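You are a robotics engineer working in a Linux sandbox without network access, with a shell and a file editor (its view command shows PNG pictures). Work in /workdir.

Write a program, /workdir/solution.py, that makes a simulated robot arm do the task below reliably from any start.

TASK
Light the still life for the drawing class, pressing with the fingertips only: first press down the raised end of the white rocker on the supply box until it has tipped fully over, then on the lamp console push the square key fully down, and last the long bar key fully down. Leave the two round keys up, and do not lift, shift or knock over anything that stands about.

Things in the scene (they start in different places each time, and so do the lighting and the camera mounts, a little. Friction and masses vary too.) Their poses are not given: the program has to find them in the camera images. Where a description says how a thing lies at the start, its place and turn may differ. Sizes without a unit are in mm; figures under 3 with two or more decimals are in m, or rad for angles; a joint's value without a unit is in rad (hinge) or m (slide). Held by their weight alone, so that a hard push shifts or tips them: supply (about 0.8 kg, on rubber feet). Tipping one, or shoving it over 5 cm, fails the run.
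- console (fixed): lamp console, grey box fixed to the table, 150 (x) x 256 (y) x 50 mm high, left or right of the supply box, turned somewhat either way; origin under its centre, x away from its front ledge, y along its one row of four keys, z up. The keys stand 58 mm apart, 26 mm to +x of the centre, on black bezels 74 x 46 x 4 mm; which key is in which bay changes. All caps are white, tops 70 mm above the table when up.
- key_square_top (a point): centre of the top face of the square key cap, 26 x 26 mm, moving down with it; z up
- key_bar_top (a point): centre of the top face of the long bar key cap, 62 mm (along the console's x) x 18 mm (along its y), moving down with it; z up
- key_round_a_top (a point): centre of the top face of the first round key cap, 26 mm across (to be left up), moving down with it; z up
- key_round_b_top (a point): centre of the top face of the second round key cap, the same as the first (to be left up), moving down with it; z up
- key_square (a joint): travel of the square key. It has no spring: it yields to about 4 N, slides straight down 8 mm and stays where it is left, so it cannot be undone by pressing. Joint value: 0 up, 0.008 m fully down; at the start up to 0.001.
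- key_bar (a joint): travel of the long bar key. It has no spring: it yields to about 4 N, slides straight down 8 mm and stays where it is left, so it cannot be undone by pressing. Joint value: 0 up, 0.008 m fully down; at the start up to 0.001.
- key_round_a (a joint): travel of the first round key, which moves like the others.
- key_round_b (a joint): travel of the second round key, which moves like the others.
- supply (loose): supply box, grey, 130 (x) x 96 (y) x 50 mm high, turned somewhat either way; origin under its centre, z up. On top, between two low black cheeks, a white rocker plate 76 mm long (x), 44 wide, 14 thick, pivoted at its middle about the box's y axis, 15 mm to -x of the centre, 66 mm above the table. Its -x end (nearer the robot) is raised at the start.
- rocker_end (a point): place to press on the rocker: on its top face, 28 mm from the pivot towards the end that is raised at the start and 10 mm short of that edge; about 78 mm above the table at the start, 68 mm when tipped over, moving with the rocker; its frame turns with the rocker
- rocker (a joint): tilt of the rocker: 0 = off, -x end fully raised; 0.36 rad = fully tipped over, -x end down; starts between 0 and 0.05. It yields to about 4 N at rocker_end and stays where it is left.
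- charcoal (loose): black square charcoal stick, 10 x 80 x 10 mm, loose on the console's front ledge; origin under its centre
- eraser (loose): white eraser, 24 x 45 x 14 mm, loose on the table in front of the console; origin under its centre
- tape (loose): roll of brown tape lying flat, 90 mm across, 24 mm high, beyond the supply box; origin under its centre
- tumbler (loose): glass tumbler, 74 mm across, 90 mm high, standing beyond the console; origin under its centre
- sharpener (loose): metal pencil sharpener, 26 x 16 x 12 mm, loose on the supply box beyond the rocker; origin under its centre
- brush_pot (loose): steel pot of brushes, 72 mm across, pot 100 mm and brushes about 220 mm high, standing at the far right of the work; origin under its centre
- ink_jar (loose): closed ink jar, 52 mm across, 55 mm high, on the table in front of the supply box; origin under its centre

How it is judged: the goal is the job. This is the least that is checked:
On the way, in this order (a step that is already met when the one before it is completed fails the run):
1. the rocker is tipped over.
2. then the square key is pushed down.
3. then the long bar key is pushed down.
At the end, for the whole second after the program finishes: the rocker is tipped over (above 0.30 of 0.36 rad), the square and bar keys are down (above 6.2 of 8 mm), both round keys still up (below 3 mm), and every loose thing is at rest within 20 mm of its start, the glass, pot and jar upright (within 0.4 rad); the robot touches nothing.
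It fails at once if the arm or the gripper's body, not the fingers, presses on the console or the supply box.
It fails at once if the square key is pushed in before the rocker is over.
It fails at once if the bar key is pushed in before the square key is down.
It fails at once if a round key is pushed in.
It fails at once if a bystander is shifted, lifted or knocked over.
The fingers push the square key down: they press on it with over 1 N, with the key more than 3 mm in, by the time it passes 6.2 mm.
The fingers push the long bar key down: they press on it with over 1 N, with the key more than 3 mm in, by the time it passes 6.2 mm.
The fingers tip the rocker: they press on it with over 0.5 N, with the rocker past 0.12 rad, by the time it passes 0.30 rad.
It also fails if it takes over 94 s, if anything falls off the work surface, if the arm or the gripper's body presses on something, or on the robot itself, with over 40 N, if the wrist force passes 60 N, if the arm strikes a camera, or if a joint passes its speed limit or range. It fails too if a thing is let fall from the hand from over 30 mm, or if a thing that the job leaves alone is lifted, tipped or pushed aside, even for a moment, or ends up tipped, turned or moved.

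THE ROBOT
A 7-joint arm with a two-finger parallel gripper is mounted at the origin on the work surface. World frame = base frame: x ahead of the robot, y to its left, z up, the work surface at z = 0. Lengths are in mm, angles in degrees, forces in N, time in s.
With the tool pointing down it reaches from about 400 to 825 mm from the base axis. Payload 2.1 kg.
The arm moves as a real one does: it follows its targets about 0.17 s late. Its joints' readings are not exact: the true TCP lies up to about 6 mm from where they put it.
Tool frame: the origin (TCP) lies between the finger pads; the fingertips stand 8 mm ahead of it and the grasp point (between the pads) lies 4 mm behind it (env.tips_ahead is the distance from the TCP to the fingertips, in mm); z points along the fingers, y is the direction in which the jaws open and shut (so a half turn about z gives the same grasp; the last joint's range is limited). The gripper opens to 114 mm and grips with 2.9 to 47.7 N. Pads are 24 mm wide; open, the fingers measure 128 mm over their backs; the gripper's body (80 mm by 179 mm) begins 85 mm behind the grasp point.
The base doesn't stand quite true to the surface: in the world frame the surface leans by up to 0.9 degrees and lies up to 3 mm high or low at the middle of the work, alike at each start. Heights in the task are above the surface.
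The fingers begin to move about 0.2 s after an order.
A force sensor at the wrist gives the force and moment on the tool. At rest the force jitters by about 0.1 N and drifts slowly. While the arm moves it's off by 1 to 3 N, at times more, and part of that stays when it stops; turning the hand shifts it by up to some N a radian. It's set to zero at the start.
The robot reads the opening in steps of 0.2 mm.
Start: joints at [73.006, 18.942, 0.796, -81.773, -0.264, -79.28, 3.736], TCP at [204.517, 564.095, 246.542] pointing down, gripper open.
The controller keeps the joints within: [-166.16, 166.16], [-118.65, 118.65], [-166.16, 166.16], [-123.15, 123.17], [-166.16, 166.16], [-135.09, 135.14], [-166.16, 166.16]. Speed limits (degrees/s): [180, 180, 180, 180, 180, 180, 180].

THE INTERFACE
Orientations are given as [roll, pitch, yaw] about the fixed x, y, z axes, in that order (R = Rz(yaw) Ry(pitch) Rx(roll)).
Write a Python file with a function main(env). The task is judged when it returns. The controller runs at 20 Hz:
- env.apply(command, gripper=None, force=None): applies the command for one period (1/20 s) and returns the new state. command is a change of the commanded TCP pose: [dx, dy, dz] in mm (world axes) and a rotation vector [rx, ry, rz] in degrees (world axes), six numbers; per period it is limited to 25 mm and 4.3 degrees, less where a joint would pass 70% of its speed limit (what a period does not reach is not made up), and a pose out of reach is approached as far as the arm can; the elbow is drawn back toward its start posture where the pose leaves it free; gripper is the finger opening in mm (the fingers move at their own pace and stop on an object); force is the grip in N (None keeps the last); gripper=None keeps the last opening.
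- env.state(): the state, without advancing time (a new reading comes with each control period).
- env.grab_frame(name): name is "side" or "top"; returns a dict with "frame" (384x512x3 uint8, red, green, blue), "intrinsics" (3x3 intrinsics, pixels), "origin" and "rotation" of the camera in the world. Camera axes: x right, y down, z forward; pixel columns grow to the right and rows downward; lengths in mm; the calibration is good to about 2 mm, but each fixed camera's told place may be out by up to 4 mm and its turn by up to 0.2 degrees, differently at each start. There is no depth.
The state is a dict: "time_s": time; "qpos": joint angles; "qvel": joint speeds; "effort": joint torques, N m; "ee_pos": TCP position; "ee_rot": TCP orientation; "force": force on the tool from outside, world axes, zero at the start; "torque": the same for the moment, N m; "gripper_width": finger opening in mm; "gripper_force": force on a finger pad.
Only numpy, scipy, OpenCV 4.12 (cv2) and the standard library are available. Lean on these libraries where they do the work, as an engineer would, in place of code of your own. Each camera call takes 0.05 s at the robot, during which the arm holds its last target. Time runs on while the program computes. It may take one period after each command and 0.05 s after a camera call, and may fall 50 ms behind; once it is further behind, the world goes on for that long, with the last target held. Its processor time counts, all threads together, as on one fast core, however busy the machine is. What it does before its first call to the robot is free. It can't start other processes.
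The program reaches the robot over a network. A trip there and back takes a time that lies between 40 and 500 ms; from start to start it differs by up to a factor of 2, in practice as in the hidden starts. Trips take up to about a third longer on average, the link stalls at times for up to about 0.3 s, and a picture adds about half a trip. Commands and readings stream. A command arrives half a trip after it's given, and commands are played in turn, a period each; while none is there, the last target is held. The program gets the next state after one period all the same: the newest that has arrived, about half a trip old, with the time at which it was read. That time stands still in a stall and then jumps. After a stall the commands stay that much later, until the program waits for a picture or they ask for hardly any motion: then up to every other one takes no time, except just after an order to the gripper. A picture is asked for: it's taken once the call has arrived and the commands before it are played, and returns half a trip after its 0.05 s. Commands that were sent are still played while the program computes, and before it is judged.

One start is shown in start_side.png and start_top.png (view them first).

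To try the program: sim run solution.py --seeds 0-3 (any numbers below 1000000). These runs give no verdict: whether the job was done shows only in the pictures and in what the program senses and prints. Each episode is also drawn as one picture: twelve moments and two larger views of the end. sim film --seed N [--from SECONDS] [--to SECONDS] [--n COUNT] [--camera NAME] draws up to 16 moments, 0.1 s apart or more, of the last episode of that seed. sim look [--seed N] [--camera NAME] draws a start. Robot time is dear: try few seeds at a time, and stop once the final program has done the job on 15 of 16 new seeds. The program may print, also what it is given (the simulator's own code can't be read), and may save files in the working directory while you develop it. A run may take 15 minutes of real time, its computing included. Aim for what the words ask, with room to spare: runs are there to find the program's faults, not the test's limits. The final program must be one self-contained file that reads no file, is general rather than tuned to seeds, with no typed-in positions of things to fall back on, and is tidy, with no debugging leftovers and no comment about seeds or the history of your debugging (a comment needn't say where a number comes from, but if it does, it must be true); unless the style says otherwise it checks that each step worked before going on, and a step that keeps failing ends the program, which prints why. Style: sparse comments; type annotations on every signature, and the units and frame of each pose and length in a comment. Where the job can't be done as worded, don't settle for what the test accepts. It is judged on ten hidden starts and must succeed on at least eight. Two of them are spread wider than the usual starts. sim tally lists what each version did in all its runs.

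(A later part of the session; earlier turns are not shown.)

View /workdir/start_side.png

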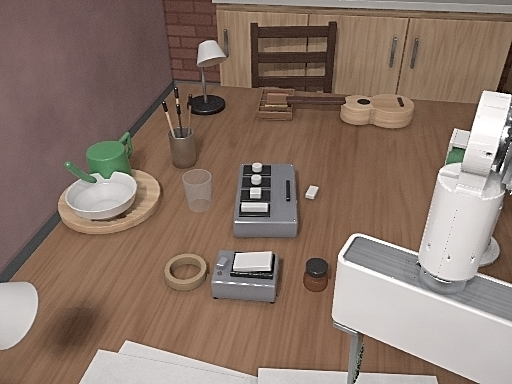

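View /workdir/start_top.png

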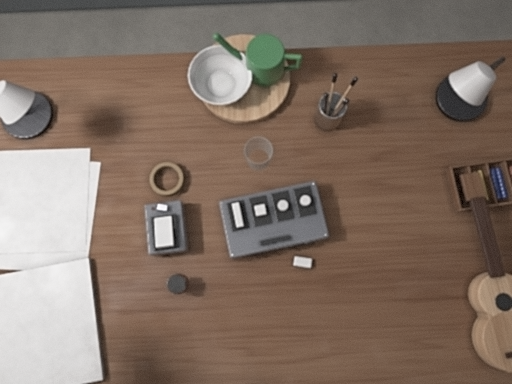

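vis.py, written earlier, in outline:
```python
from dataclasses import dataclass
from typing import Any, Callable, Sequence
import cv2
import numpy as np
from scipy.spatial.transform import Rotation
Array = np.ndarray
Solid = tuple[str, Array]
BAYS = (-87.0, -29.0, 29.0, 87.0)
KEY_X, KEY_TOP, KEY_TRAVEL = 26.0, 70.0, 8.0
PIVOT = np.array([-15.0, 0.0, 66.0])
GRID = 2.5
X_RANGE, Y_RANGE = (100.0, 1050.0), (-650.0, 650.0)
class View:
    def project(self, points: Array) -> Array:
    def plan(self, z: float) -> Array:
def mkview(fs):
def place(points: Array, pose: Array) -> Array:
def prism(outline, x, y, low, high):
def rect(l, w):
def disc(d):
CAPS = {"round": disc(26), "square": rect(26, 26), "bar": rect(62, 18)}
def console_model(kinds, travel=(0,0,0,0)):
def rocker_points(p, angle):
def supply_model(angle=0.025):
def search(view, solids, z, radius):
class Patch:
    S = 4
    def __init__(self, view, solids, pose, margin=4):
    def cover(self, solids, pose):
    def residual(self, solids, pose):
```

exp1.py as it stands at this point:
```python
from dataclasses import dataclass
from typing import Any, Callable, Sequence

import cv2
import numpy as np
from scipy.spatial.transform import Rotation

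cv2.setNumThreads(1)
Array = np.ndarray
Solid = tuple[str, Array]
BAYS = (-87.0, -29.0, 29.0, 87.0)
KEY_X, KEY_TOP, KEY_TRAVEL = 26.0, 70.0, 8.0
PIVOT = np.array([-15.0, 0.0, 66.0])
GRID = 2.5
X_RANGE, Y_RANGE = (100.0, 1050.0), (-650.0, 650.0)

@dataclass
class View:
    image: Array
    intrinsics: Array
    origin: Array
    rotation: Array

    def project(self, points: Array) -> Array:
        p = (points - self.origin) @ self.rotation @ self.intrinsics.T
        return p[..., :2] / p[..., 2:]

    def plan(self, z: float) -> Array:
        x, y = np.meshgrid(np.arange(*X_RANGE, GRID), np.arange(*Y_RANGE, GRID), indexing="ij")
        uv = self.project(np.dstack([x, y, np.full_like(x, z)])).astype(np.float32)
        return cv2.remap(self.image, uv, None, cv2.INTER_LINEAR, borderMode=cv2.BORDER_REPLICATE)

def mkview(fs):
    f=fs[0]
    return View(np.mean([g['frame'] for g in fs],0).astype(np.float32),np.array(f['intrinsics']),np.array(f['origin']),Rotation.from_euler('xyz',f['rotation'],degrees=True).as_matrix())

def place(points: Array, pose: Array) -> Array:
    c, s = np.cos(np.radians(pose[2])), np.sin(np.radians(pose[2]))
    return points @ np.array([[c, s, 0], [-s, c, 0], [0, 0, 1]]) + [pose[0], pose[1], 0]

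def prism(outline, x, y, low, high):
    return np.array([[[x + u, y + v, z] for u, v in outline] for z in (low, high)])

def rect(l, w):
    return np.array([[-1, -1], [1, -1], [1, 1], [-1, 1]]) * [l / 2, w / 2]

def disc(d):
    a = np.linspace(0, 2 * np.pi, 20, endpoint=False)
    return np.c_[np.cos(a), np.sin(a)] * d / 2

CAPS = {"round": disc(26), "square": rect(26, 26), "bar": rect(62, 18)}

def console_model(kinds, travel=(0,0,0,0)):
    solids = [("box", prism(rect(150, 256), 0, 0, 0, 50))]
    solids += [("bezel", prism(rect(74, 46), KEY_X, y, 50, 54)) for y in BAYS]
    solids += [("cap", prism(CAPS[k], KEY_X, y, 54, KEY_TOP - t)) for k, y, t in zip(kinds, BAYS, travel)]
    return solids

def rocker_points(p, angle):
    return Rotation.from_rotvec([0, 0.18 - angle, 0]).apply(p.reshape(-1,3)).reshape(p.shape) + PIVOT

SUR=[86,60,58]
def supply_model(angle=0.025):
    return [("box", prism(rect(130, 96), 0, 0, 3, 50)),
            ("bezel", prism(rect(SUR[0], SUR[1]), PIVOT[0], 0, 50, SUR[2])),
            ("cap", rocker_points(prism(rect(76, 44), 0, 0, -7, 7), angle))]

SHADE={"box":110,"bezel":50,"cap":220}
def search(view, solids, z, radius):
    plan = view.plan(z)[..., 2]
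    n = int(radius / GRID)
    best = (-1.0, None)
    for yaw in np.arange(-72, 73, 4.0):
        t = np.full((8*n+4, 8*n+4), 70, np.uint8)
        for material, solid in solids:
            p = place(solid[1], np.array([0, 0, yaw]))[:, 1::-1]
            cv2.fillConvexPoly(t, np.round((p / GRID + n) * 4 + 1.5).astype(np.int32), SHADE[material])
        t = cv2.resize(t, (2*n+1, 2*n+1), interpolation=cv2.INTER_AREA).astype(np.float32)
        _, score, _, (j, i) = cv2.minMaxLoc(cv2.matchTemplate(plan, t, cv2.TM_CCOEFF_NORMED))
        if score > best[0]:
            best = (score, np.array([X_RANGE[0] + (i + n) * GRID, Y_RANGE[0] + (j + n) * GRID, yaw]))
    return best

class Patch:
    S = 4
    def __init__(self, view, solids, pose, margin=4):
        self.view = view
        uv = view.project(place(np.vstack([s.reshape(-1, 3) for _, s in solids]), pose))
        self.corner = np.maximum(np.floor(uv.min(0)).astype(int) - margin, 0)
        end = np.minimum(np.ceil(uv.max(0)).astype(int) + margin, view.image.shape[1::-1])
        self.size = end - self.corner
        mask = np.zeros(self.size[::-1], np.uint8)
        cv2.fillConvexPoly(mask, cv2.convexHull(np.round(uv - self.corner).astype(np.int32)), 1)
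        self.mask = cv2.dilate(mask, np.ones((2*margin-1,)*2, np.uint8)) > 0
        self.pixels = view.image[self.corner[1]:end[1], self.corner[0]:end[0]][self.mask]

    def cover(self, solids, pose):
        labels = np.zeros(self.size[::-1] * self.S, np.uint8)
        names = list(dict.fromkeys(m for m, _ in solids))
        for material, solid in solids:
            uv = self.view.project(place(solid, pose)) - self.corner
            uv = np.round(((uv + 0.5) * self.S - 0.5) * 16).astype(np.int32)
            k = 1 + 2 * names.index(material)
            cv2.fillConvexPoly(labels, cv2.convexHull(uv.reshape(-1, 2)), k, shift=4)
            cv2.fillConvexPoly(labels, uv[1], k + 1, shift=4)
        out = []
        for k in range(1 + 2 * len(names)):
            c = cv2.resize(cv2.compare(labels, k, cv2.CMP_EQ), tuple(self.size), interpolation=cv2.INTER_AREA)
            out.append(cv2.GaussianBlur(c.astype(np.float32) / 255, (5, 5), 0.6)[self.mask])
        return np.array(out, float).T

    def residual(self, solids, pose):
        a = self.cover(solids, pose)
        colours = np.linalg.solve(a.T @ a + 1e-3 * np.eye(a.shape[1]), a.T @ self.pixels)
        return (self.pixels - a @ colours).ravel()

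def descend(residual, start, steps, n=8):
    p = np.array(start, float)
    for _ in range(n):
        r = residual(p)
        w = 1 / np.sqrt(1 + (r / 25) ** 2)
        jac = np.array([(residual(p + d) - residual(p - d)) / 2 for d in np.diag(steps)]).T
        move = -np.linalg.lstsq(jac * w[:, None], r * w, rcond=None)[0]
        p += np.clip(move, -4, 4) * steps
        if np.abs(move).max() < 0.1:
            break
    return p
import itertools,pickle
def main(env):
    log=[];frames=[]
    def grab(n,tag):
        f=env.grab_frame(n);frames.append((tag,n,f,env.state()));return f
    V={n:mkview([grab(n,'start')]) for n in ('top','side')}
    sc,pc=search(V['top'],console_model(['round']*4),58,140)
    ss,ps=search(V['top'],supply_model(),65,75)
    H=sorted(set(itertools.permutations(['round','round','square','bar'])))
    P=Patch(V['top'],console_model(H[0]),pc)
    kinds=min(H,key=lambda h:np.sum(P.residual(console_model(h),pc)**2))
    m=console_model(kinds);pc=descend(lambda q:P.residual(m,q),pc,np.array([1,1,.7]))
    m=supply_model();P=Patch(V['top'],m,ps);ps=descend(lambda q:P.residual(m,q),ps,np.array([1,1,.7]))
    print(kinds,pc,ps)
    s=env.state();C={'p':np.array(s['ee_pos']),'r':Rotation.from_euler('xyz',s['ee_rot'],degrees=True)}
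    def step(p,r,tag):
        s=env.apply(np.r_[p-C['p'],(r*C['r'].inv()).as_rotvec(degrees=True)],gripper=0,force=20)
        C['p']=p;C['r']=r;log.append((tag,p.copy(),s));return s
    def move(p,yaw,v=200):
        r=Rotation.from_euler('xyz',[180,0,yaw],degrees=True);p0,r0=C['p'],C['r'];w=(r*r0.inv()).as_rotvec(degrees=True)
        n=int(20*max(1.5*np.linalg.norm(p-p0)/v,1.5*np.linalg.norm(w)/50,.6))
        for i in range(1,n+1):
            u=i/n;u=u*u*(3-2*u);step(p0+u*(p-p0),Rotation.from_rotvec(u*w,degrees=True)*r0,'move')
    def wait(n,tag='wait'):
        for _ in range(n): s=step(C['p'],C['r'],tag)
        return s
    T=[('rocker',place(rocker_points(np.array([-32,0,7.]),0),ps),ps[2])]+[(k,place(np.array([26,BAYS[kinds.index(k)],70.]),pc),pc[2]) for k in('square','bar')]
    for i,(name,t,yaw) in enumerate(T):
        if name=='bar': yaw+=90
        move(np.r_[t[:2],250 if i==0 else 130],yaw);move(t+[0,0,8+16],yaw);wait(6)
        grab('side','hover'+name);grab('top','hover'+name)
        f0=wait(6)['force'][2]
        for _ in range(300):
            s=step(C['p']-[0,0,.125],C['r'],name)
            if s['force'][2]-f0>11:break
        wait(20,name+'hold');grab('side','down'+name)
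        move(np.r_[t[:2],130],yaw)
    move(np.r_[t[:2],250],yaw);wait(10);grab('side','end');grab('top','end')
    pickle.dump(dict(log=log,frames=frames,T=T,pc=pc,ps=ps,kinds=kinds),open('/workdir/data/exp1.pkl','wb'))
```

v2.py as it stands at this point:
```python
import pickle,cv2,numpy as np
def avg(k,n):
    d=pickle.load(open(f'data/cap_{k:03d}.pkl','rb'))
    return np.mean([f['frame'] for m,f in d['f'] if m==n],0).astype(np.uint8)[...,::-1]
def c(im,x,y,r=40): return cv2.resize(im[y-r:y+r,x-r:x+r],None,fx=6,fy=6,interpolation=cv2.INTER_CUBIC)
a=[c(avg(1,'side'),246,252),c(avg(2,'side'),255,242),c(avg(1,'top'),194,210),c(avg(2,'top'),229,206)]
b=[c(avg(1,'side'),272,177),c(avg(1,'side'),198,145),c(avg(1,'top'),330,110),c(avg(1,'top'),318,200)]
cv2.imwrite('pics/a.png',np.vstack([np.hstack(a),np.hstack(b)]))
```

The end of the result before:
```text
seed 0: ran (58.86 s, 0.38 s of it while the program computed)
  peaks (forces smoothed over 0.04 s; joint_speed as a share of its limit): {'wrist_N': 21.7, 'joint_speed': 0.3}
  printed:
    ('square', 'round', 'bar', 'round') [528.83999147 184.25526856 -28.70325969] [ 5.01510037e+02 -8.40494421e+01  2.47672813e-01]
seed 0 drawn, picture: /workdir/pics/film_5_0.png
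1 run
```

View /workdir/pics/film_5_0.png

```bash
cd /workdir; cat > a1.py <<'E'
import pickle
from vis import *
np.set_printoptions(precision=2,suppress=True,linewidth=200)
d=pickle.load(open('data/exp1.pkl','rb'))
print(d['T'])
for i,(tag,p,s) in enumerate(d['log']):
    if (tag=='move' and i%8==0) or (tag!='move' and i%4==0): print(i,tag,round(s['time_s'],2),p,s['ee_pos']-p,round(s['ee_pos'][2]-8,2),s['force'],s['torque'])
ims=[]
for tag,n,f,s in d['frames'][2:-2]:
    v=mkview([f]);tip=s['ee_pos']-[0,0,8];u=v.project(tip);x,y=np.round(u).astype(int)
    im=cv2.resize(f['frame'][y-50:y+30,x-40:x+40,::-1],None,fx=6,fy=6,interpolation=cv2.INTER_CUBIC)
    q=(u-[x-40,y-50]+.5)*6-.5;cv2.circle(im,tuple(q.astype(int)),3,(0,0,255),-1);cv2.putText(im,tag+n,(5,20),0,.7,(0,255,255),2);ims.append(im)
cv2.imwrite('pics/a.png',np.vstack([np.hstack(ims[i:i+3]) for i in (0,3,6)]))
E
python3 a1.py
```

View /workdir/pics/a.png

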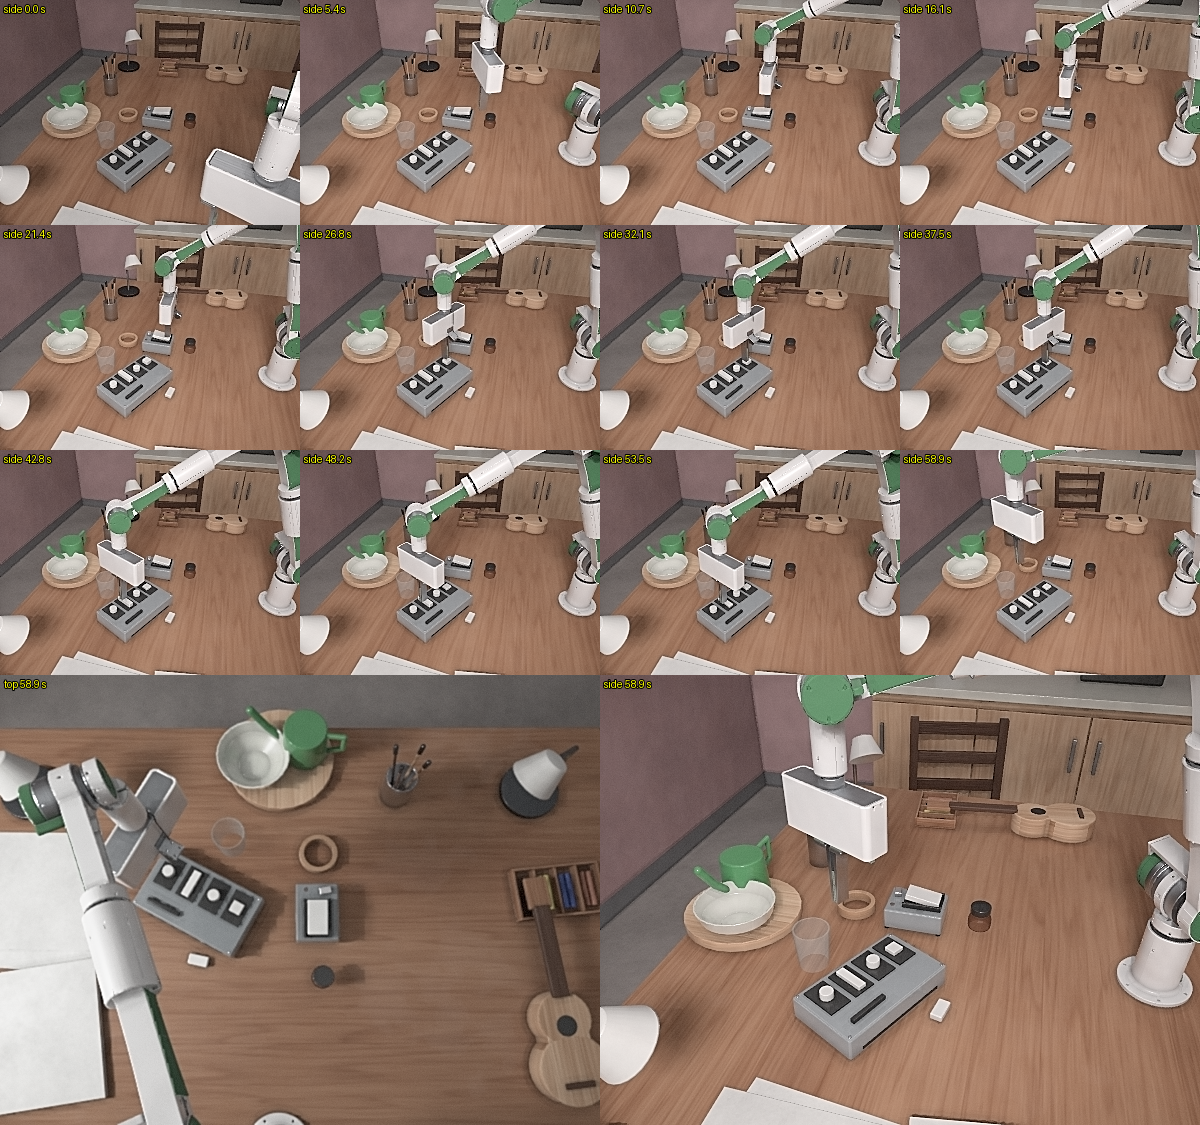

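```text
[('rocker', array([456.28, -84.24,  78.62]), np.float64(0.24767281289510523)), ('square', array([509.86,  95.46,  70.  ]), np.float64(-28.703259685541248)), ('bar', array([565.57, 197.2 ,  70.  ]), np.float64(-28.703259685541248))]
0 move 1.65 [204.21 565.46 246.41] [-0.07  0.18  0.01] 238.42 [0.17 0.25 0.08] [-0.01 -0.01  0.  ]
8 move 2.04 [209.47 551.88 246.48] [-5.35 13.75 -0.08] 238.4 [ 0.21 -0.12 -0.12] [-0.01 -0.01  0.  ]
16 move 2.45 [222.15 519.22 246.66] [-16.24  42.61   1.65] 240.32 [-0.04  0.77 -0.27] [ 0.01 -0.01 -0.  ]
24 move 2.85 [240.84 471.03 246.93] [-25.93  66.17   0.06] 238.99 [ 0.74 -0.79  0.56] [-0.01 -0.02 -0.01]
32 move 3.25 [264.19 410.86 247.26] [-33.36  85.87  -0.14] 239.12 [ 1.28 -0.55  0.45] [ 0.   -0.04 -0.02]
40 move 3.65 [290.8  342.26 247.64] [-38.9  100.41  -0.19] 239.45 [ 1.06 -0.67 -0.83] [-0.02 -0.07 -0.01]
48 move 4.06 [319.31 268.78 248.05] [-41.93 108.18  -0.24] 239.81 [ 3.2  -1.7   1.54] [-0.03 -0.1  -0.01]
56 move 4.46 [348.34 193.97 248.46] [-42.98 111.73  -0.28] 240.18 [ 4.91 -0.64 -1.31] [-0.06 -0.14 -0.03]
64 move 4.85 [376.5  121.38 248.86] [-42.62 110.96  -0.37] 240.49 [ 5.03 -3.61 -0.73] [-0.09 -0.18 -0.04]
72 move 5.24 [402.43  54.56 249.23] [-40.49 105.01  -0.43] 240.8 [ 6.06 -5.22  0.7 ] [-0.11 -0.2  -0.04]
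80 move 5.65 [424.74  -2.95 249.55] [-37.75  89.36  -1.65] 239.9 [ 5.14 -4.22  0.91] [-0.16 -0.22 -0.05]
88 move 6.06 [442.06 -47.59 249.8 ] [-30.95  70.27  -1.47] 240.33 [ 7.21 -5.15 -0.01] [-0.19 -0.24 -0.07]
96 move 6.46 [453.01 -75.81 249.95] [-21.64  50.71  -1.35] 240.6 [ 6.6  -6.44 -0.8 ] [-0.22 -0.24 -0.07]
104 move 6.85 [456.28 -84.24 249.11] [-8.82 20.29  0.64] 241.76 [ 8.07 -7.02  1.02] [-0.25 -0.25 -0.08]
112 move 7.24 [456.28 -84.24 196.18] [-0.74  1.21 53.86] 242.04 [ 7.23 -6.63 -0.53] [-0.25 -0.25 -0.07]
120 move 7.66 [456.28 -84.24 121.99] [  1.82  -1.37 108.99] 222.99 [ 6.2  -7.52  0.18] [-0.27 -0.25 -0.08]
128 wait 8.05 [456.28 -84.24 102.62] [ 1.54 -1.41 57.97] 152.58 [ 6.47 -6.28 -1.17] [-0.25 -0.26 -0.08]
132 wait 9.67 [456.28 -84.24 102.62] [ 0.3  -1.55 -0.18] 94.43 [ 6.68 -7.17 -0.02] [-0.25 -0.25 -0.08]
136 wait 9.88 [456.28 -84.24 102.62] [ 0.31 -1.55 -0.18] 94.44 [ 6.96 -6.95 -0.05] [-0.25 -0.25 -0.09]
140 rocker 10.07 [456.28 -84.24 102.24] [ 0.31 -1.56  0.2 ] 94.44 [ 6.74 -7.13  0.28] [-0.25 -0.25 -0.08]
144 rocker 10.28 [456.28 -84.24 101.74] [ 0.36 -1.53  0.89] 94.63 [ 6.93 -7.28  0.09] [-0.25 -0.25 -0.08]
148 rocker 10.47 [456.28 -84.24 101.24] [ 0.36 -1.54  1.45] 94.69 [ 7.11 -7.31  0.16] [-0.26 -0.26 -0.09]
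152 rocker 10.68 [456.28 -84.24 100.74] [ 0.37 -1.56  1.59] 94.33 [ 7.24 -7.02  0.26] [-0.26 -0.25 -0.08]
156 rocker 10.88 [456.28 -84.24 100.24] [ 0.38 -1.55  1.66] 93.9 [ 7.03 -7.13  0.14] [-0.25 -0.25 -0.08]
160 rocker 11.07 [456.28 -84.24  99.74] [ 0.37 -1.56  1.68] 93.42 [ 7.15 -6.9  -0.09] [-0.25 -0.26 -0.08]
164 rocker 11.28 [456.28 -84.24  99.24] [ 0.38 -1.55  1.65] 92.89 [ 6.9  -7.2  -0.09] [-0.25 -0.25 -0.08]
168 rocker 11.48 [456.28 -84.24  98.74] [ 0.38 -1.54  1.65] 92.39 [ 6.89 -6.94 -0.31] [-0.25 -0.25 -0.08]
172 rocker 11.68 [456.28 -84.24  98.24] [ 0.38 -1.55  1.67] 91.91 [ 6.82 -7.45  0.11] [-0.25 -0.25 -0.08]
176 rocker 11.88 [456.28 -84.24  97.74] [ 0.37 -1.55  1.67] 91.41 [ 6.82 -7.28 -0.12] [-0.26 -0.25 -0.09]
180 rocker 12.06 [456.28 -84.24  97.24] [ 0.36 -1.54  1.7 ] 90.94 [ 7.22 -6.86 -0.08] [-0.25 -0.26 -0.08]
184 rocker 12.28 [456.28 -84.24  96.74] [ 0.38 -1.53  1.66] 90.4 [ 7.06 -7.07 -0.14] [-0.25 -0.26 -0.08]
188 rocker 12.48 [456.28 -84.24  96.24] [ 0.39 -1.55  1.66] 89.9 [ 6.97 -6.83  0.2 ] [-0.25 -0.25 -0.08]
192 rocker 12.68 [456.28 -84.24  95.74] [ 0.38 -1.54  1.68] 89.42 [ 6.98 -7.04 -0.06] [-0.24 -0.26 -0.08]
196 rocker 12.88 [456.28 -84.24  95.24] [ 0.39 -1.54  1.67] 88.91 [ 6.91 -6.75  0.13] [-0.25 -0.25 -0.08]
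200 rocker 13.08 [456.28 -84.24  94.74] [ 0.38 -1.54  1.65] 88.39 [ 7.28 -6.98  0.25] [-0.24 -0.26 -0.09]
204 rocker 13.28 [456.28 -84.24  94.24] [ 0.38 -1.54  1.67] 87.91 [ 7.   -6.95 -0.29] [-0.25 -0.25 -0.08]
208 rocker 13.47 [456.28 -84.24  93.74] [ 0.39 -1.55  1.7 ] 87.44 [ 6.87 -6.79  0.03] [-0.25 -0.26 -0.08]
212 rocker 13.68 [456.28 -84.24  93.24] [ 0.39 -1.55  1.68] 86.92 [ 6.99 -6.91  0.12] [-0.25 -0.25 -0.08]
216 rocker 13.88 [456.28 -84.24  92.74] [ 0.4  -1.54  1.7 ] 86.44 [ 6.97 -7.19 -0.2 ] [-0.24 -0.25 -0.08]
220 rocker 14.07 [456.28 -84.24  92.24] [ 0.4  -1.54  1.75] 85.99 [ 7.08 -6.9   0.19] [-0.24 -0.26 -0.08]
224 rocker 14.27 [456.28 -84.24  91.74] [ 0.42 -1.55  1.84] 85.58 [ 6.63 -7.31  0.18] [-0.24 -0.25 -0.08]
228 rocker 14.48 [456.28 -84.24  91.24] [ 0.44 -1.55  1.87] 85.11 [ 6.87 -6.95  0.12] [-0.25 -0.25 -0.08]
232 rocker 14.68 [456.28 -84.24  90.74] [ 0.44 -1.54  1.94] 84.68 [ 6.98 -7.06 -0.05] [-0.25 -0.25 -0.08]
236 rocker 14.86 [456.28 -84.24  90.24] [ 0.47 -1.53  2.07] 84.31 [ 6.77 -7.18 -0.07] [-0.25 -0.26 -0.08]
240 rocker 15.06 [456.28 -84.24  89.74] [ 0.5  -1.54  2.17] 83.91 [ 6.94 -6.67  0.07] [-0.25 -0.25 -0.08]
244 rocker 15.28 [456.28 -84.24  89.24] [ 0.53 -1.53  2.23] 83.47 [ 7.08 -6.94  0.08] [-0.25 -0.25 -0.08]
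248 rocker 15.47 [456.28 -84.24  88.74] [ 0.46 -1.54  2.  ] 82.74 [ 6.99 -7.16 -0.09] [-0.25 -0.25 -0.07]
252 rocker 15.68 [456.28 -84.24  88.24] [ 0.41 -1.54  1.74] 81.98 [ 7.48 -7.08 -0.05] [-0.25 -0.26 -0.09]
256 rocker 15.88 [456.28 -84.24  87.74] [ 0.37 -1.53  1.66] 81.4 [ 7.28 -7.07 -0.11] [-0.25 -0.25 -0.08]
260 rocker 16.07 [456.28 -84.24  87.24] [ 0.38 -1.55  1.76] 81.0 [ 6.86 -6.95  0.93] [-0.23 -0.23 -0.08]
264 rocker 16.27 [456.28 -84.24  86.74] [ 0.36 -1.55  2.1 ] 80.84 [ 6.97 -6.93  2.48] [-0.22 -0.23 -0.08]
268 rocker 16.4 [456.28 -84.24  86.24] [ 0.3  -1.56  2.41] 80.65 [ 6.62 -7.09  3.08] [-0.22 -0.22 -0.09]
272 rocker 16.67 [456.28 -84.24  85.74] [-0.05 -1.53  1.86] 79.6 [ 6.99 -6.79  3.18] [-0.22 -0.22 -0.08]
276 rocker 16.88 [456.28 -84.24  85.24] [-0.24 -1.51  1.74] 78.98 [ 7.11 -6.84  2.94] [-0.24 -0.22 -0.08]
280 rocker 17.07 [456.28 -84.24  84.74] [-0.38 -1.52  1.6 ] 78.34 [ 6.29 -6.83  3.21] [-0.23 -0.07 -0.08]
284 rocker 17.27 [456.28 -84.24  84.24] [-0.5  -1.51  1.51] 77.76 [ 5.67 -6.75  3.31] [-0.2   0.09 -0.08]
288 rocker 17.46 [456.28 -84.24  83.74] [-0.57 -1.5   1.52] 77.26 [ 4.82 -6.66  3.32] [-0.19  0.25 -0.07]
292 rocker 17.68 [456.28 -84.24  83.24] [-0.68 -1.5   1.43] 76.68 [ 3.72 -6.66  3.51] [-0.15  0.46 -0.06]
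296 rocker 17.88 [456.28 -84.24  82.74] [-0.29 -1.55  1.48] 76.22 [ 3.67 -6.48  3.73] [-0.15  0.53 -0.07]
300 rocker 18.07 [456.28 -84.24  82.24] [-0.15 -1.59  1.62] 75.86 [ 3.24 -6.46  4.24] [-0.14  0.63 -0.07]
304 rocker 18.27 [456.28 -84.24  81.74] [-0.24 -1.57  1.72] 75.46 [ 2.13 -6.45  5.28] [-0.11  0.79 -0.06]
308 rocker 18.47 [456.28 -84.24  81.24] [-0.25 -1.58  2.04] 75.28 [ 1.79 -6.42  6.63] [-0.08  0.87 -0.05]
312 rocker 18.68 [456.28 -84.24  80.74] [-0.29 -1.59  2.31] 75.05 [ 1.05 -6.04  8.4 ] [-0.05  0.96 -0.07]
316 rocker 18.88 [456.28 -84.24  80.24] [-0.35 -1.6   2.51] 74.75 [ 0.7  -5.96  9.02] [-0.03  1.02 -0.06]
320 rocker 19.07 [456.28 -84.24  79.74] [-0.48 -1.59  2.58] 74.32 [ 0.52 -6.34  9.42] [-0.02  1.07 -0.07]
324 rocker 19.28 [456.28 -84.24  79.24] [-0.65 -1.59  2.55] 73.79 [ 0.03 -5.91  9.7 ] [-0.01  1.11 -0.07]
328 rocker 19.48 [456.28 -84.24  78.74] [-0.81 -1.6   2.52] 73.26 [ 0.06 -6.02  9.29] [-0.01  1.14 -0.07]
332 rocker 19.68 [456.28 -84.24  78.24] [-0.96 -1.6   2.45] 72.69 [ 0.13 -5.93  9.26] [-0.    1.16 -0.07]
336 rocker 19.86 [456.28 -84.24  77.74] [-1.06 -1.59  2.52] 72.26 [-0.02 -5.85 10.53] [ 0.01  1.21 -0.07]
340 rockerhold 20.07 [456.28 -84.24  77.62] [-1.06 -1.6   2.54] 72.16 [-0.74 -5.51 12.55] [ 0.06  1.33 -0.06]
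344 rockerhold 20.27 [456.28 -84.24  77.62] [-1.06 -1.61  2.46] 72.08 [-1.44 -5.49 14.52] [ 0.12  1.46 -0.06]
348 rockerhold 20.48 [456.28 -84.24  77.62] [-1.05 -1.61  2.39] 72.0 [-1.95 -5.11 16.53] [ 0.16  1.57 -0.06]
352 rockerhold 20.68 [456.28 -84.24  77.62] [-1.05 -1.62  2.36] 71.98 [-2.22 -5.04 17.16] [ 0.18  1.63 -0.06]
356 rockerhold 20.88 [456.28 -84.24  77.62] [-1.08 -1.61  2.33] 71.94 [-2.35 -5.16 17.83] [ 0.19  1.65 -0.06]
360 move 21.82 [456.28 -84.24  85.8 ] [-1.05 -1.63 -5.9 ] 71.9 [-2.88 -4.64 19.28] [ 0.25  1.74 -0.06]
368 move 22.21 [456.28 -84.24 128.97] [ -1.05  -1.63 -49.07] 71.9 [-2.71 -4.76 19.14] [ 0.26  1.75 -0.06]
376 move 22.62 [464.65 -56.17 130.  ] [ -7.12 -30.21 -21.4 ] 100.6 [ 5.09 -7.64  0.91] [-0.26 -0.25 -0.08]
384 move 23.02 [485.94  15.22 130.  ] [-27.39 -95.61  -0.33] 121.67 [ 5.46 -7.19 -0.42] [-0.29 -0.24 -0.08]
392 move 23.41 [505.35  80.31 130.  ] [ -30.47 -108.38    1.93] 123.93 [ 7.2  -8.88  0.54] [-0.31 -0.25 -0.1 ]
400 move 23.82 [509.86  95.46 124.38] [-12.63 -46.94   7.69] 124.07 [  9.06 -10.69   0.1 ] [-0.38 -0.25 -0.12]
408 move 24.23 [509.86  95.46  94.71] [-0.13 -3.28 36.98] 123.69 [  7.34 -11.2    0.66] [-0.38 -0.25 -0.13]
412 wait 24.43 [509.86  95.46  94.  ] [ 2.97 -1.05 31.52] 117.52 [  7.37 -11.56   1.17] [-0.38 -0.31 -0.12]
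416 wait 26.04 [509.86  95.46  94.  ] [ 0.38 -1.53  0.14] 86.14 [  6.59 -11.41   0.22] [-0.41 -0.24 -0.13]
420 wait 26.23 [509.86  95.46  94.  ] [ 0.38 -1.52  0.14] 86.14 [  6.68 -11.46   0.08] [-0.4  -0.24 -0.12]
424 square 26.43 [509.86  95.46  93.62] [ 0.38 -1.53  0.5 ] 86.12 [  6.68 -11.21  -0.01] [-0.4  -0.24 -0.12]
428 square 26.62 [509.86  95.46  93.12] [ 0.38 -1.54  1.01] 86.14 [  6.89 -11.6    0.19] [-0.4  -0.24 -0.13]
432 square 26.84 [509.86  95.46  92.62] [ 0.36 -1.65  1.52] 86.15 [  6.29 -11.31   0.18] [-0.4  -0.24 -0.12]
436 square 26.92 [509.86  95.46  92.12] [ 0.37 -1.6   1.93] 86.05 [  6.64 -11.2   -0.08] [-0.4  -0.23 -0.12]
440 square 27.23 [509.86  95.46  91.62] [ 0.34 -1.53  1.64] 85.26 [  6.59 -11.15  -0.21] [-0.41 -0.24 -0.12]
444 square 27.43 [509.86  95.46  91.12] [ 0.38 -1.54  1.88] 85.0 [  6.84 -11.28   0.11] [-0.4  -0.25 -0.12]
448 square 27.62 [509.86  95.46  90.62] [ 0.37 -1.55  1.76] 84.39 [  6.75 -11.34   0.32] [-0.4  -0.24 -0.12]
452 square 27.83 [509.86  95.46  90.12] [ 0.37 -1.55  1.69] 83.82 [  6.31 -11.06  -0.02] [-0.41 -0.23 -0.12]
456 square 28.03 [509.86  95.46  89.62] [ 0.38 -1.54  1.7 ] 83.32 [  6.68 -11.1    0.48] [-0.4  -0.24 -0.13]
460 square 28.24 [509.86  95.46  89.12] [ 0.38 -1.54  1.68] 82.8 [  6.44 -11.37  -0.04] [-0.4  -0.24 -0.12]
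464 square 28.43 [509.86  95.46  88.62] [ 0.38 -1.54  1.7 ] 82.32 [  6.38 -11.21   0.01] [-0.4  -0.24 -0.12]
468 square 28.62 [509.86  95.46  88.12] [ 0.38 -1.56  1.72] 81.85 [  6.67 -11.12  -0.24] [-0.4  -0.25 -0.12]
472 square 28.83 [509.86  95.46  87.62] [ 0.37 -1.53  1.69] 81.31 [  6.77 -11.31  -0.08] [-0.4  -0.24 -0.12]
476 square 29.03 [509.86  95.46  87.12] [ 0.37 -1.55  1.69] 80.81 [  6.66 -11.24   0.15] [-0.4  -0.25 -0.12]
480 square 29.22 [509.86  95.46  86.62] [ 0.37 -1.54  1.73] 80.36 [  6.86 -11.52  -0.28] [-0.4  -0.24 -0.13]
484 square 29.43 [509.86  95.46  86.12] [ 0.38 -1.54  1.7 ] 79.82 [  6.52 -11.41   0.34] [-0.4  -0.24 -0.13]
488 square 29.62 [509.86  95.46  85.62] [ 0.37 -1.54  1.74] 79.36 [  6.24 -10.99  -0.13] [-0.4  -0.24 -0.11]
492 square 29.84 [509.86  95.46  85.12] [ 0.38 -1.55  1.67] 78.8 [  6.67 -11.42   0.01] [-0.39 -0.24 -0.12]
496 square 30.04 [509.86  95.46  84.62] [ 0.38 -1.54  1.67] 78.3 [  6.5  -11.41   0.11] [-0.4  -0.24 -0.12]
500 square 30.15 [509.86  95.46  84.12] [ 0.38 -1.54  1.9 ] 78.03 [  6.39 -11.45   0.26] [-0.41 -0.24 -0.12]
504 square 30.43 [509.86  95.46  83.62] [ 0.38 -1.55  1.7 ] 77.33 [  6.67 -11.72   0.09] [-0.4  -0.24 -0.12]
508 square 30.63 [509.86  95.46  83.12] [ 0.38 -1.54  1.79] 76.92 [  6.44 -11.56   0.05] [-0.4  -0.24 -0.12]
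512 square 30.82 [509.86  95.46  82.62] [ 0.37 -1.54  1.76] 76.39 [  6.62 -11.43   0.17] [-0.41 -0.24 -0.12]
516 square 31.03 [509.86  95.46  82.12] [ 0.37 -1.54  1.7 ] 75.82 [  6.4  -11.34   0.12] [-0.4  -0.24 -0.12]
520 square 31.23 [509.86  95.46  81.62] [ 0.39 -1.54  1.71] 75.33 [  7.06 -10.86   0.15] [-0.4  -0.25 -0.12]
524 square 31.43 [509.86  95.46  81.12] [ 0.37 -1.54  1.69] 74.82 [  6.67 -11.56   0.13] [-0.41 -0.24 -0.12]
528 square 31.63 [509.86  95.46  80.62] [ 0.37 -1.53  1.73] 74.36 [  6.64 -11.29   0.7 ] [-0.39 -0.21 -0.13]
532 square 31.83 [509.86  95.46  80.12] [ 0.39 -1.54  2.19] 74.31 [  6.54 -11.1    2.46] [-0.37 -0.21 -0.12]
536 square 32.02 [509.86  95.46  79.62] [ 0.38 -1.53  2.55] 74.17 [  6.41 -11.09   4.32] [-0.35 -0.2  -0.11]
540 square 32.23 [509.86  95.46  79.12] [ 0.4  -1.53  2.01] 73.14 [  6.55 -11.01   3.85] [-0.35 -0.21 -0.12]
544 square 32.44 [509.86  95.46  78.62] [ 0.4  -1.52  1.76] 72.38 [  6.36 -11.03   4.13] [-0.34 -0.21 -0.12]
548 square 32.64 [509.86  95.46  78.12] [ 0.41 -1.5   1.69] 71.81 [  6.45 -11.28   4.3 ] [-0.34 -0.22 -0.12]
552 square 32.83 [509.86  95.46  77.62] [ 0.4  -1.5   1.71] 71.33 [  6.57 -11.2    4.18] [-0.33 -0.21 -0.12]
556 square 33.04 [509.86  95.46  77.12] [ 0.41 -1.52  1.66] 70.79 [  6.49 -11.04   3.9 ] [-0.33 -0.21 -0.11]
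560 square 33.24 [509.86  95.46  76.62] [ 0.43 -1.51  1.67] 70.3 [  6.87 -10.74   3.89] [-0.3  -0.21 -0.11]
564 square 33.44 [509.86  95.46  76.12] [ 0.43 -1.49  1.67] 69.8 [  6.61 -10.85   4.19] [-0.32 -0.22 -0.12]
568 square 33.64 [509.86  95.46  75.62] [ 0.44 -1.47  1.68] 69.31 [  6.76 -10.89   3.93] [-0.32 -0.22 -0.12]
572 square 33.83 [509.86  95.46  75.12] [ 0.44 -1.48  1.7 ] 68.82 [  6.83 -11.     3.88] [-0.34 -0.21 -0.12]
576 square 34.03 [509.86  95.46  74.62] [ 0.45 -1.5   1.7 ] 68.32 [  6.23 -11.07   4.16] [-0.33 -0.21 -0.12]
580 square 34.23 [509.86  95.46  74.12] [ 0.46 -1.47  1.7 ] 67.82 [  6.63 -11.06   3.9 ] [-0.34 -0.21 -0.12]
584 square 34.44 [509.86  95.46  73.62] [ 0.46 -1.47  1.67] 67.3 [  6.57 -11.21   3.9 ] [-0.34 -0.22 -0.12]
588 square 34.63 [509.86  95.46  73.12] [ 0.45 -1.48  1.68] 66.81 [  6.43 -11.02   4.02] [-0.34 -0.22 -0.12]
592 square 34.83 [509.86  95.46  72.62] [ 0.47 -1.46  1.79] 66.41 [  6.39 -10.82   4.79] [-0.31 -0.2  -0.12]
596 square 35.02 [509.86  95.46  72.12] [ 0.47 -1.45  2.24] 66.37 [  6.64 -10.72   6.32] [-0.28 -0.18 -0.12]
600 square 35.23 [509.86  95.46  71.62] [ 0.48 -1.45  2.7 ] 66.33 [  6.53 -10.48   8.02] [-0.25 -0.18 -0.13]
604 square 35.43 [509.86  95.46  71.12] [ 0.48 -1.47  3.14] 66.27 [  6.54 -10.64   9.38] [-0.22 -0.18 -0.12]
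608 square 35.62 [509.86  95.46  70.62] [ 0.48 -1.46  3.61] 66.23 [  6.53 -10.62  10.92] [-0.2  -0.17 -0.12]
612 squarehold 35.83 [509.86  95.46  70.5 ] [ 0.48 -1.46  3.66] 66.16 [  5.69 -10.34  12.37] [-0.21 -0.06 -0.13]
616 squarehold 36.03 [509.86  95.46  70.5 ] [ 0.5  -1.45  3.62] 66.12 [  4.92 -10.5   14.15] [-0.22  0.1  -0.13]
620 squarehold 36.23 [509.86  95.46  70.5 ] [ 0.52 -1.45  3.57] 66.07 [  4.56 -10.39  15.84] [-0.19  0.22 -0.12]
624 squarehold 36.44 [509.86  95.46  70.5 ] [ 0.52 -1.45  3.56] 66.06 [  4.33 -10.39  16.12] [-0.19  0.27 -0.12]
628 squarehold 36.63 [509.86  95.46  70.5 ] [ 0.52 -1.46  3.56] 66.06 [  4.23 -10.38  16.38] [-0.19  0.27 -0.12]
632 move 37.56 [509.86  95.46  79.8 ] [ 0.53 -1.46 -5.73] 66.06 [  4.27 -10.22  16.21] [-0.18  0.28 -0.13]
640 move 37.97 [509.86  95.46 128.83] [  0.53  -1.45 -54.78] 66.05 [  4.06 -10.54  16.14] [-0.18  0.27 -0.12]
648 move 38.37 [512.43 100.14 130.  ] [ -2.92  -6.5  -25.33] 96.67 [  6.2  -12.29   0.73] [-0.41 -0.22 -0.12]
656 move 38.77 [520.37 114.65 130.  ] [ -9.63 -20.69  -0.52] 121.48 [  7.23 -11.23  -0.1 ] [-0.4  -0.24 -0.13]
664 move 39.14 [531.57 135.11 130.  ] [-15.85 -30.17   2.06] 124.06 [ 6.55 -9.71 -0.41] [-0.35 -0.25 -0.12]
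672 move 39.56 [543.86 157.55 130.  ] [-18.19 -34.5    2.15] 124.15 [ 7.35 -7.84 -0.29] [-0.27 -0.26 -0.09]
680 move 39.96 [555.06 178.01 130.  ] [-17.55 -33.18   2.19] 124.19 [ 5.59 -4.57  0.  ] [-0.18 -0.23 -0.05]
688 move 40.36 [563.01 192.52 130.  ] [-13.55 -25.7    2.23] 124.23 [ 5.02 -2.44 -0.06] [-0.09 -0.18 -0.03]
696 move 40.76 [565.57 197.2  129.29] [ -6.17 -12.48   2.95] 124.24 [ 3.13 -0.99  0.67] [-0.03 -0.1  -0.02]
704 move 41.17 [565.57 197.2   99.62] [-0.13 -2.9  32.17] 123.8 [ 1.44 -0.44 -0.06] [-0.03 -0.06 -0.  ]
708 wait 41.36 [565.57 197.2   94.  ] [ 0.16 -1.09 35.38] 121.38 [ 0.92 -0.38 -0.07] [-0.01 -0.04 -0.01]
712 wait 41.57 [565.57 197.2   94.  ] [ 2.21 -0.69 24.07] 110.07 [ 1.88 -1.37  0.8 ] [-0.01 -0.05 -0.  ]
716 wait 43.2 [565.57 197.2   94.  ] [-0.02 -1.72 -0.18] 85.82 [ 1.31 -0.2  -0.09] [-0.01 -0.05 -0.01]
720 bar 43.4 [565.57 197.2   93.88] [-0.03 -1.71 -0.06] 85.81 [ 1.63 -0.64  0.2 ] [-0.01 -0.06 -0.01]
724 bar 43.59 [565.57 197.2   93.38] [-0.07 -1.73  0.44] 85.82 [ 1.34 -0.18 -0.22] [-0.02 -0.05 -0.01]
728 bar 43.8 [565.57 197.2   92.88] [ 0.19 -1.63  1.11] 85.98 [ 1.18 -0.15  0.29] [-0.01 -0.05 -0.  ]
732 bar 44.0 [565.57 197.2   92.38] [ 0.32 -1.54  1.55] 85.93 [ 1.38 -0.39  0.1 ] [-0.01 -0.05 -0.01]
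736 bar 44.2 [565.57 197.2   91.88] [ 0.34 -1.53  1.63] 85.5 [ 1.42 -0.22  0.17] [-0.   -0.05 -0.  ]
740 bar 44.41 [565.57 197.2   91.38] [ 0.37 -1.55  1.76] 85.13 [ 1.11 -0.38 -0.13] [-0.01 -0.05 -0.01]
744 bar 44.61 [565.57 197.2   90.88] [ 0.37 -1.54  1.79] 84.66 [ 1.44 -0.51  0.24] [-0.01 -0.05 -0.01]
748 bar 44.8 [565.57 197.2   90.38] [ 0.37 -1.54  1.82] 84.19 [ 1.22 -0.35  0.03] [-0.01 -0.05 -0.  ]
752 bar 45.0 [565.57 197.2   89.88] [ 0.38 -1.52  1.82] 83.7 [ 1.68 -0.19  0.16] [-0.01 -0.05 -0.  ]
756 bar 45.18 [565.57 197.2   89.38] [ 0.37 -1.53  1.85] 83.23 [ 1.47 -0.41  0.11] [-0.01 -0.05 -0.01]
760 bar 45.39 [565.57 197.2   88.88] [ 0.38 -1.55  1.85] 82.72 [ 1.29 -0.34 -0.11] [-0.01 -0.04 -0.  ]
764 bar 45.61 [565.57 197.2   88.38] [ 0.37 -1.54  1.8 ] 82.17 [ 1.07 -0.63 -0.07] [-0.01 -0.05 -0.01]
768 bar 45.79 [565.57 197.2   87.88] [ 0.37 -1.54  1.84] 81.71 [ 1.25 -0.34  0.21] [-0.01 -0.05 -0.01]
772 bar 46.0 [565.57 197.2   87.38] [ 0.37 -1.54  1.81] 81.19 [ 1.38 -0.35  0.01] [-0.01 -0.05 -0.  ]
776 bar 46.19 [565.57 197.2   86.88] [ 0.36 -1.53  1.84] 80.71 [ 1.3  -0.47  0.06] [-0.01 -0.05 -0.01]
780 bar 46.4 [565.57 197.2   86.38] [ 0.38 -1.54  1.82] 80.19 [ 1.45 -0.03  0.06] [-0.01 -0.05 -0.01]
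784 bar 46.61 [565.57 197.2   85.88] [ 0.38 -1.54  1.8 ] 79.67 [ 1.53 -0.48 -0.17] [-0.01 -0.05 -0.  ]
788 bar 46.8 [565.57 197.2   85.38] [ 0.38 -1.55  1.83] 79.21 [ 1.21 -0.18  0.15] [-0.01 -0.05 -0.  ]
792 bar 47.01 [565.57 197.2   84.88] [ 0.37 -1.55  1.8 ] 78.67 [ 1.31 -0.32 -0.09] [-0.01 -0.05 -0.01]
796 bar 47.2 [565.57 197.2   84.38] [ 0.41 -1.53  1.84] 78.21 [ 1.36 -0.32 -0.03] [-0.   -0.05 -0.01]
800 bar 47.4 [565.57 197.2   83.88] [ 0.44 -1.52  1.88] 77.75 [ 1.39 -0.04  0.27] [-0.01 -0.05 -0.  ]
804 bar 47.6 [565.57 197.2   83.38] [ 0.49 -1.5   1.91] 77.29 [ 1.38 -0.29  0.12] [-0.01 -0.05 -0.  ]
808 bar 47.8 [565.57 197.2   82.88] [ 0.55 -1.47  1.96] 76.83 [ 1.26 -0.2   0.21] [-0.01 -0.05 -0.  ]
812 bar 48.0 [565.57 197.2   82.38] [ 0.63 -1.43  2.01] 76.38 [ 1.25 -0.33  0.17] [-0.01 -0.05 -0.01]
816 bar 48.21 [565.57 197.2   81.88] [ 0.73 -1.39  2.07] 75.95 [ 1.54 -0.59  0.18] [-0.01 -0.05 -0.01]
820 bar 48.4 [565.57 197.2   81.38] [ 0.76 -1.4   2.38] 75.75 [ 1.38 -0.12  1.47] [-0.   -0.02 -0.01]
824 bar 48.6 [565.57 197.2   80.88] [ 0.75 -1.39  2.8 ] 75.67 [ 1.31 -0.26  3.54] [ 0.02 -0.   -0.01]
828 bar 48.8 [565.57 197.2   80.38] [ 0.76 -1.39  2.79] 75.17 [ 1.13 -0.02  3.96] [ 0.02 -0.01 -0.01]
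832 bar 49.0 [565.57 197.2   79.88] [ 0.77 -1.37  2.61] 74.49 [ 1.47 -0.47  4.04] [ 0.02 -0.01 -0.01]
836 bar 49.21 [565.57 197.2   79.38] [ 0.78 -1.37  2.13] 73.51 [1.19 0.14 4.27] [ 0.04 -0.02 -0.01]
840 bar 49.41 [565.57 197.2   78.88] [ 0.77 -1.36  1.81] 72.69 [ 1.19 -0.36  4.05] [ 0.03 -0.02 -0.  ]
844 bar 49.6 [565.57 197.2   78.38] [ 0.79 -1.35  1.74] 72.11 [1.23 0.38 4.23] [ 0.03 -0.02 -0.01]
848 bar 49.79 [565.57 197.2   77.88] [ 0.79 -1.35  1.73] 71.6 [1.17 0.23 3.94] [ 0.04 -0.03 -0.  ]
852 bar 49.99 [565.57 197.2   77.38] [ 0.78 -1.35  1.71] 71.08 [ 1.36 -0.03  3.87] [ 0.04 -0.02 -0.01]
856 bar 50.2 [565.57 197.2   76.88] [ 0.79 -1.35  1.73] 70.6 [1.4  0.2  3.78] [ 0.05 -0.06 -0.02]
860 bar 50.41 [565.57 197.2   76.38] [ 0.78 -1.34  1.8 ] 70.18 [ 1.92 -0.06  4.31] [ 0.09 -0.14 -0.01]
864 bar 50.61 [565.57 197.2   75.88] [ 0.77 -1.36  1.82] 69.69 [1.95 0.5  4.07] [ 0.11 -0.21 -0.01]
868 bar 50.73 [565.57 197.2   75.38] [ 0.78 -1.35  2.02] 69.39 [2.16 0.49 4.18] [ 0.13 -0.25 -0.01]
872 bar 51.0 [565.57 197.2   74.88] [ 0.77 -1.34  1.85] 68.72 [2.8  0.52 4.05] [ 0.16 -0.35 -0.01]
876 bar 51.19 [565.57 197.2   74.38] [ 0.77 -1.33  1.93] 68.31 [3.   0.71 4.  ] [ 0.19 -0.41 -0.  ]
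880 bar 51.4 [565.57 197.2   73.88] [ 0.78 -1.34  2.21] 68.08 [2.53 0.52 5.85] [ 0.2  -0.34 -0.01]
884 bar 51.61 [565.57 197.2   73.38] [ 0.8  -1.33  2.66] 68.03 [2.24 0.57 7.42] [ 0.17 -0.21 -0.01]
888 bar 51.79 [565.57 197.2   72.88] [ 0.81 -1.33  3.11] 67.99 [1.8  0.44 8.59] [ 0.15 -0.1  -0.01]
892 bar 52.0 [565.57 197.2   72.38] [ 0.82 -1.32  3.57] 67.94 [ 1.33  0.49 10.32] [ 0.13  0.02 -0.  ]
896 bar 52.18 [565.57 197.2   71.88] [ 0.83 -1.32  4.03] 67.91 [ 0.99  0.61 11.26] [ 0.12  0.05 -0.01]
900 barhold 52.4 [565.57 197.2   71.88] [ 0.82 -1.33  3.97] 67.85 [ 0.98  0.64 12.44] [ 0.14  0.06 -0.  ]
904 barhold 52.59 [565.57 197.2   71.88] [ 0.82 -1.33  3.94] 67.82 [ 0.95  0.53 13.54] [ 0.16  0.06 -0.01]
908 barhold 52.81 [565.57 197.2   71.88] [ 0.82 -1.34  3.92] 67.79 [ 0.86  0.68 14.52] [ 0.16  0.07 -0.01]
912 barhold 53.0 [565.57 197.2   71.88] [ 0.82 -1.35  3.91] 67.79 [ 0.79  0.72 14.75] [ 0.16  0.06 -0.01]
916 barhold 53.18 [565.57 197.2   71.88] [ 0.82 -1.33  3.92] 67.8 [ 0.9   1.06 14.58] [ 0.16  0.06 -0.01]
920 move 54.12 [565.57 197.2   86.94] [  0.81  -1.33 -11.16] 67.78 [ 1.16  0.32 14.83] [ 0.17  0.06 -0.01]
928 move 54.52 [565.57 197.2  130.  ] [  0.82  -1.33 -54.21] 67.79 [ 0.93  0.64 14.8 ] [ 0.17  0.05 -0.01]
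936 move 54.92 [565.57 197.2  180.04] [ -0.73  -1.81 -68.23] 103.81 [ 1.65 -1.11 -0.98] [-0.01 -0.07 -0.01]
944 move 55.32 [565.57 197.2  245.88] [  -0.11   -1.85 -100.02] 137.86 [ 0.95 -2.09 -0.43] [-0.01 -0.06 -0.01]
948 wait 55.52 [565.57 197.2  250.  ] [  0.5   -1.59 -68.97] 173.03 [ 1.55 -0.85  0.17] [-0.01 -0.06 -0.01]
952 wait 55.73 [565.57 197.2  250.  ] [  0.75  -1.56 -31.61] 210.39 [ 2.2  -0.9  -0.89] [-0.01 -0.05 -0.  ]
956 wait 55.91 [565.57 197.2  250.  ] [ 0.76 -1.54 -7.47] 234.53 [ 1.8  -0.2   0.16] [-0.01 -0.06 -0.01]
```

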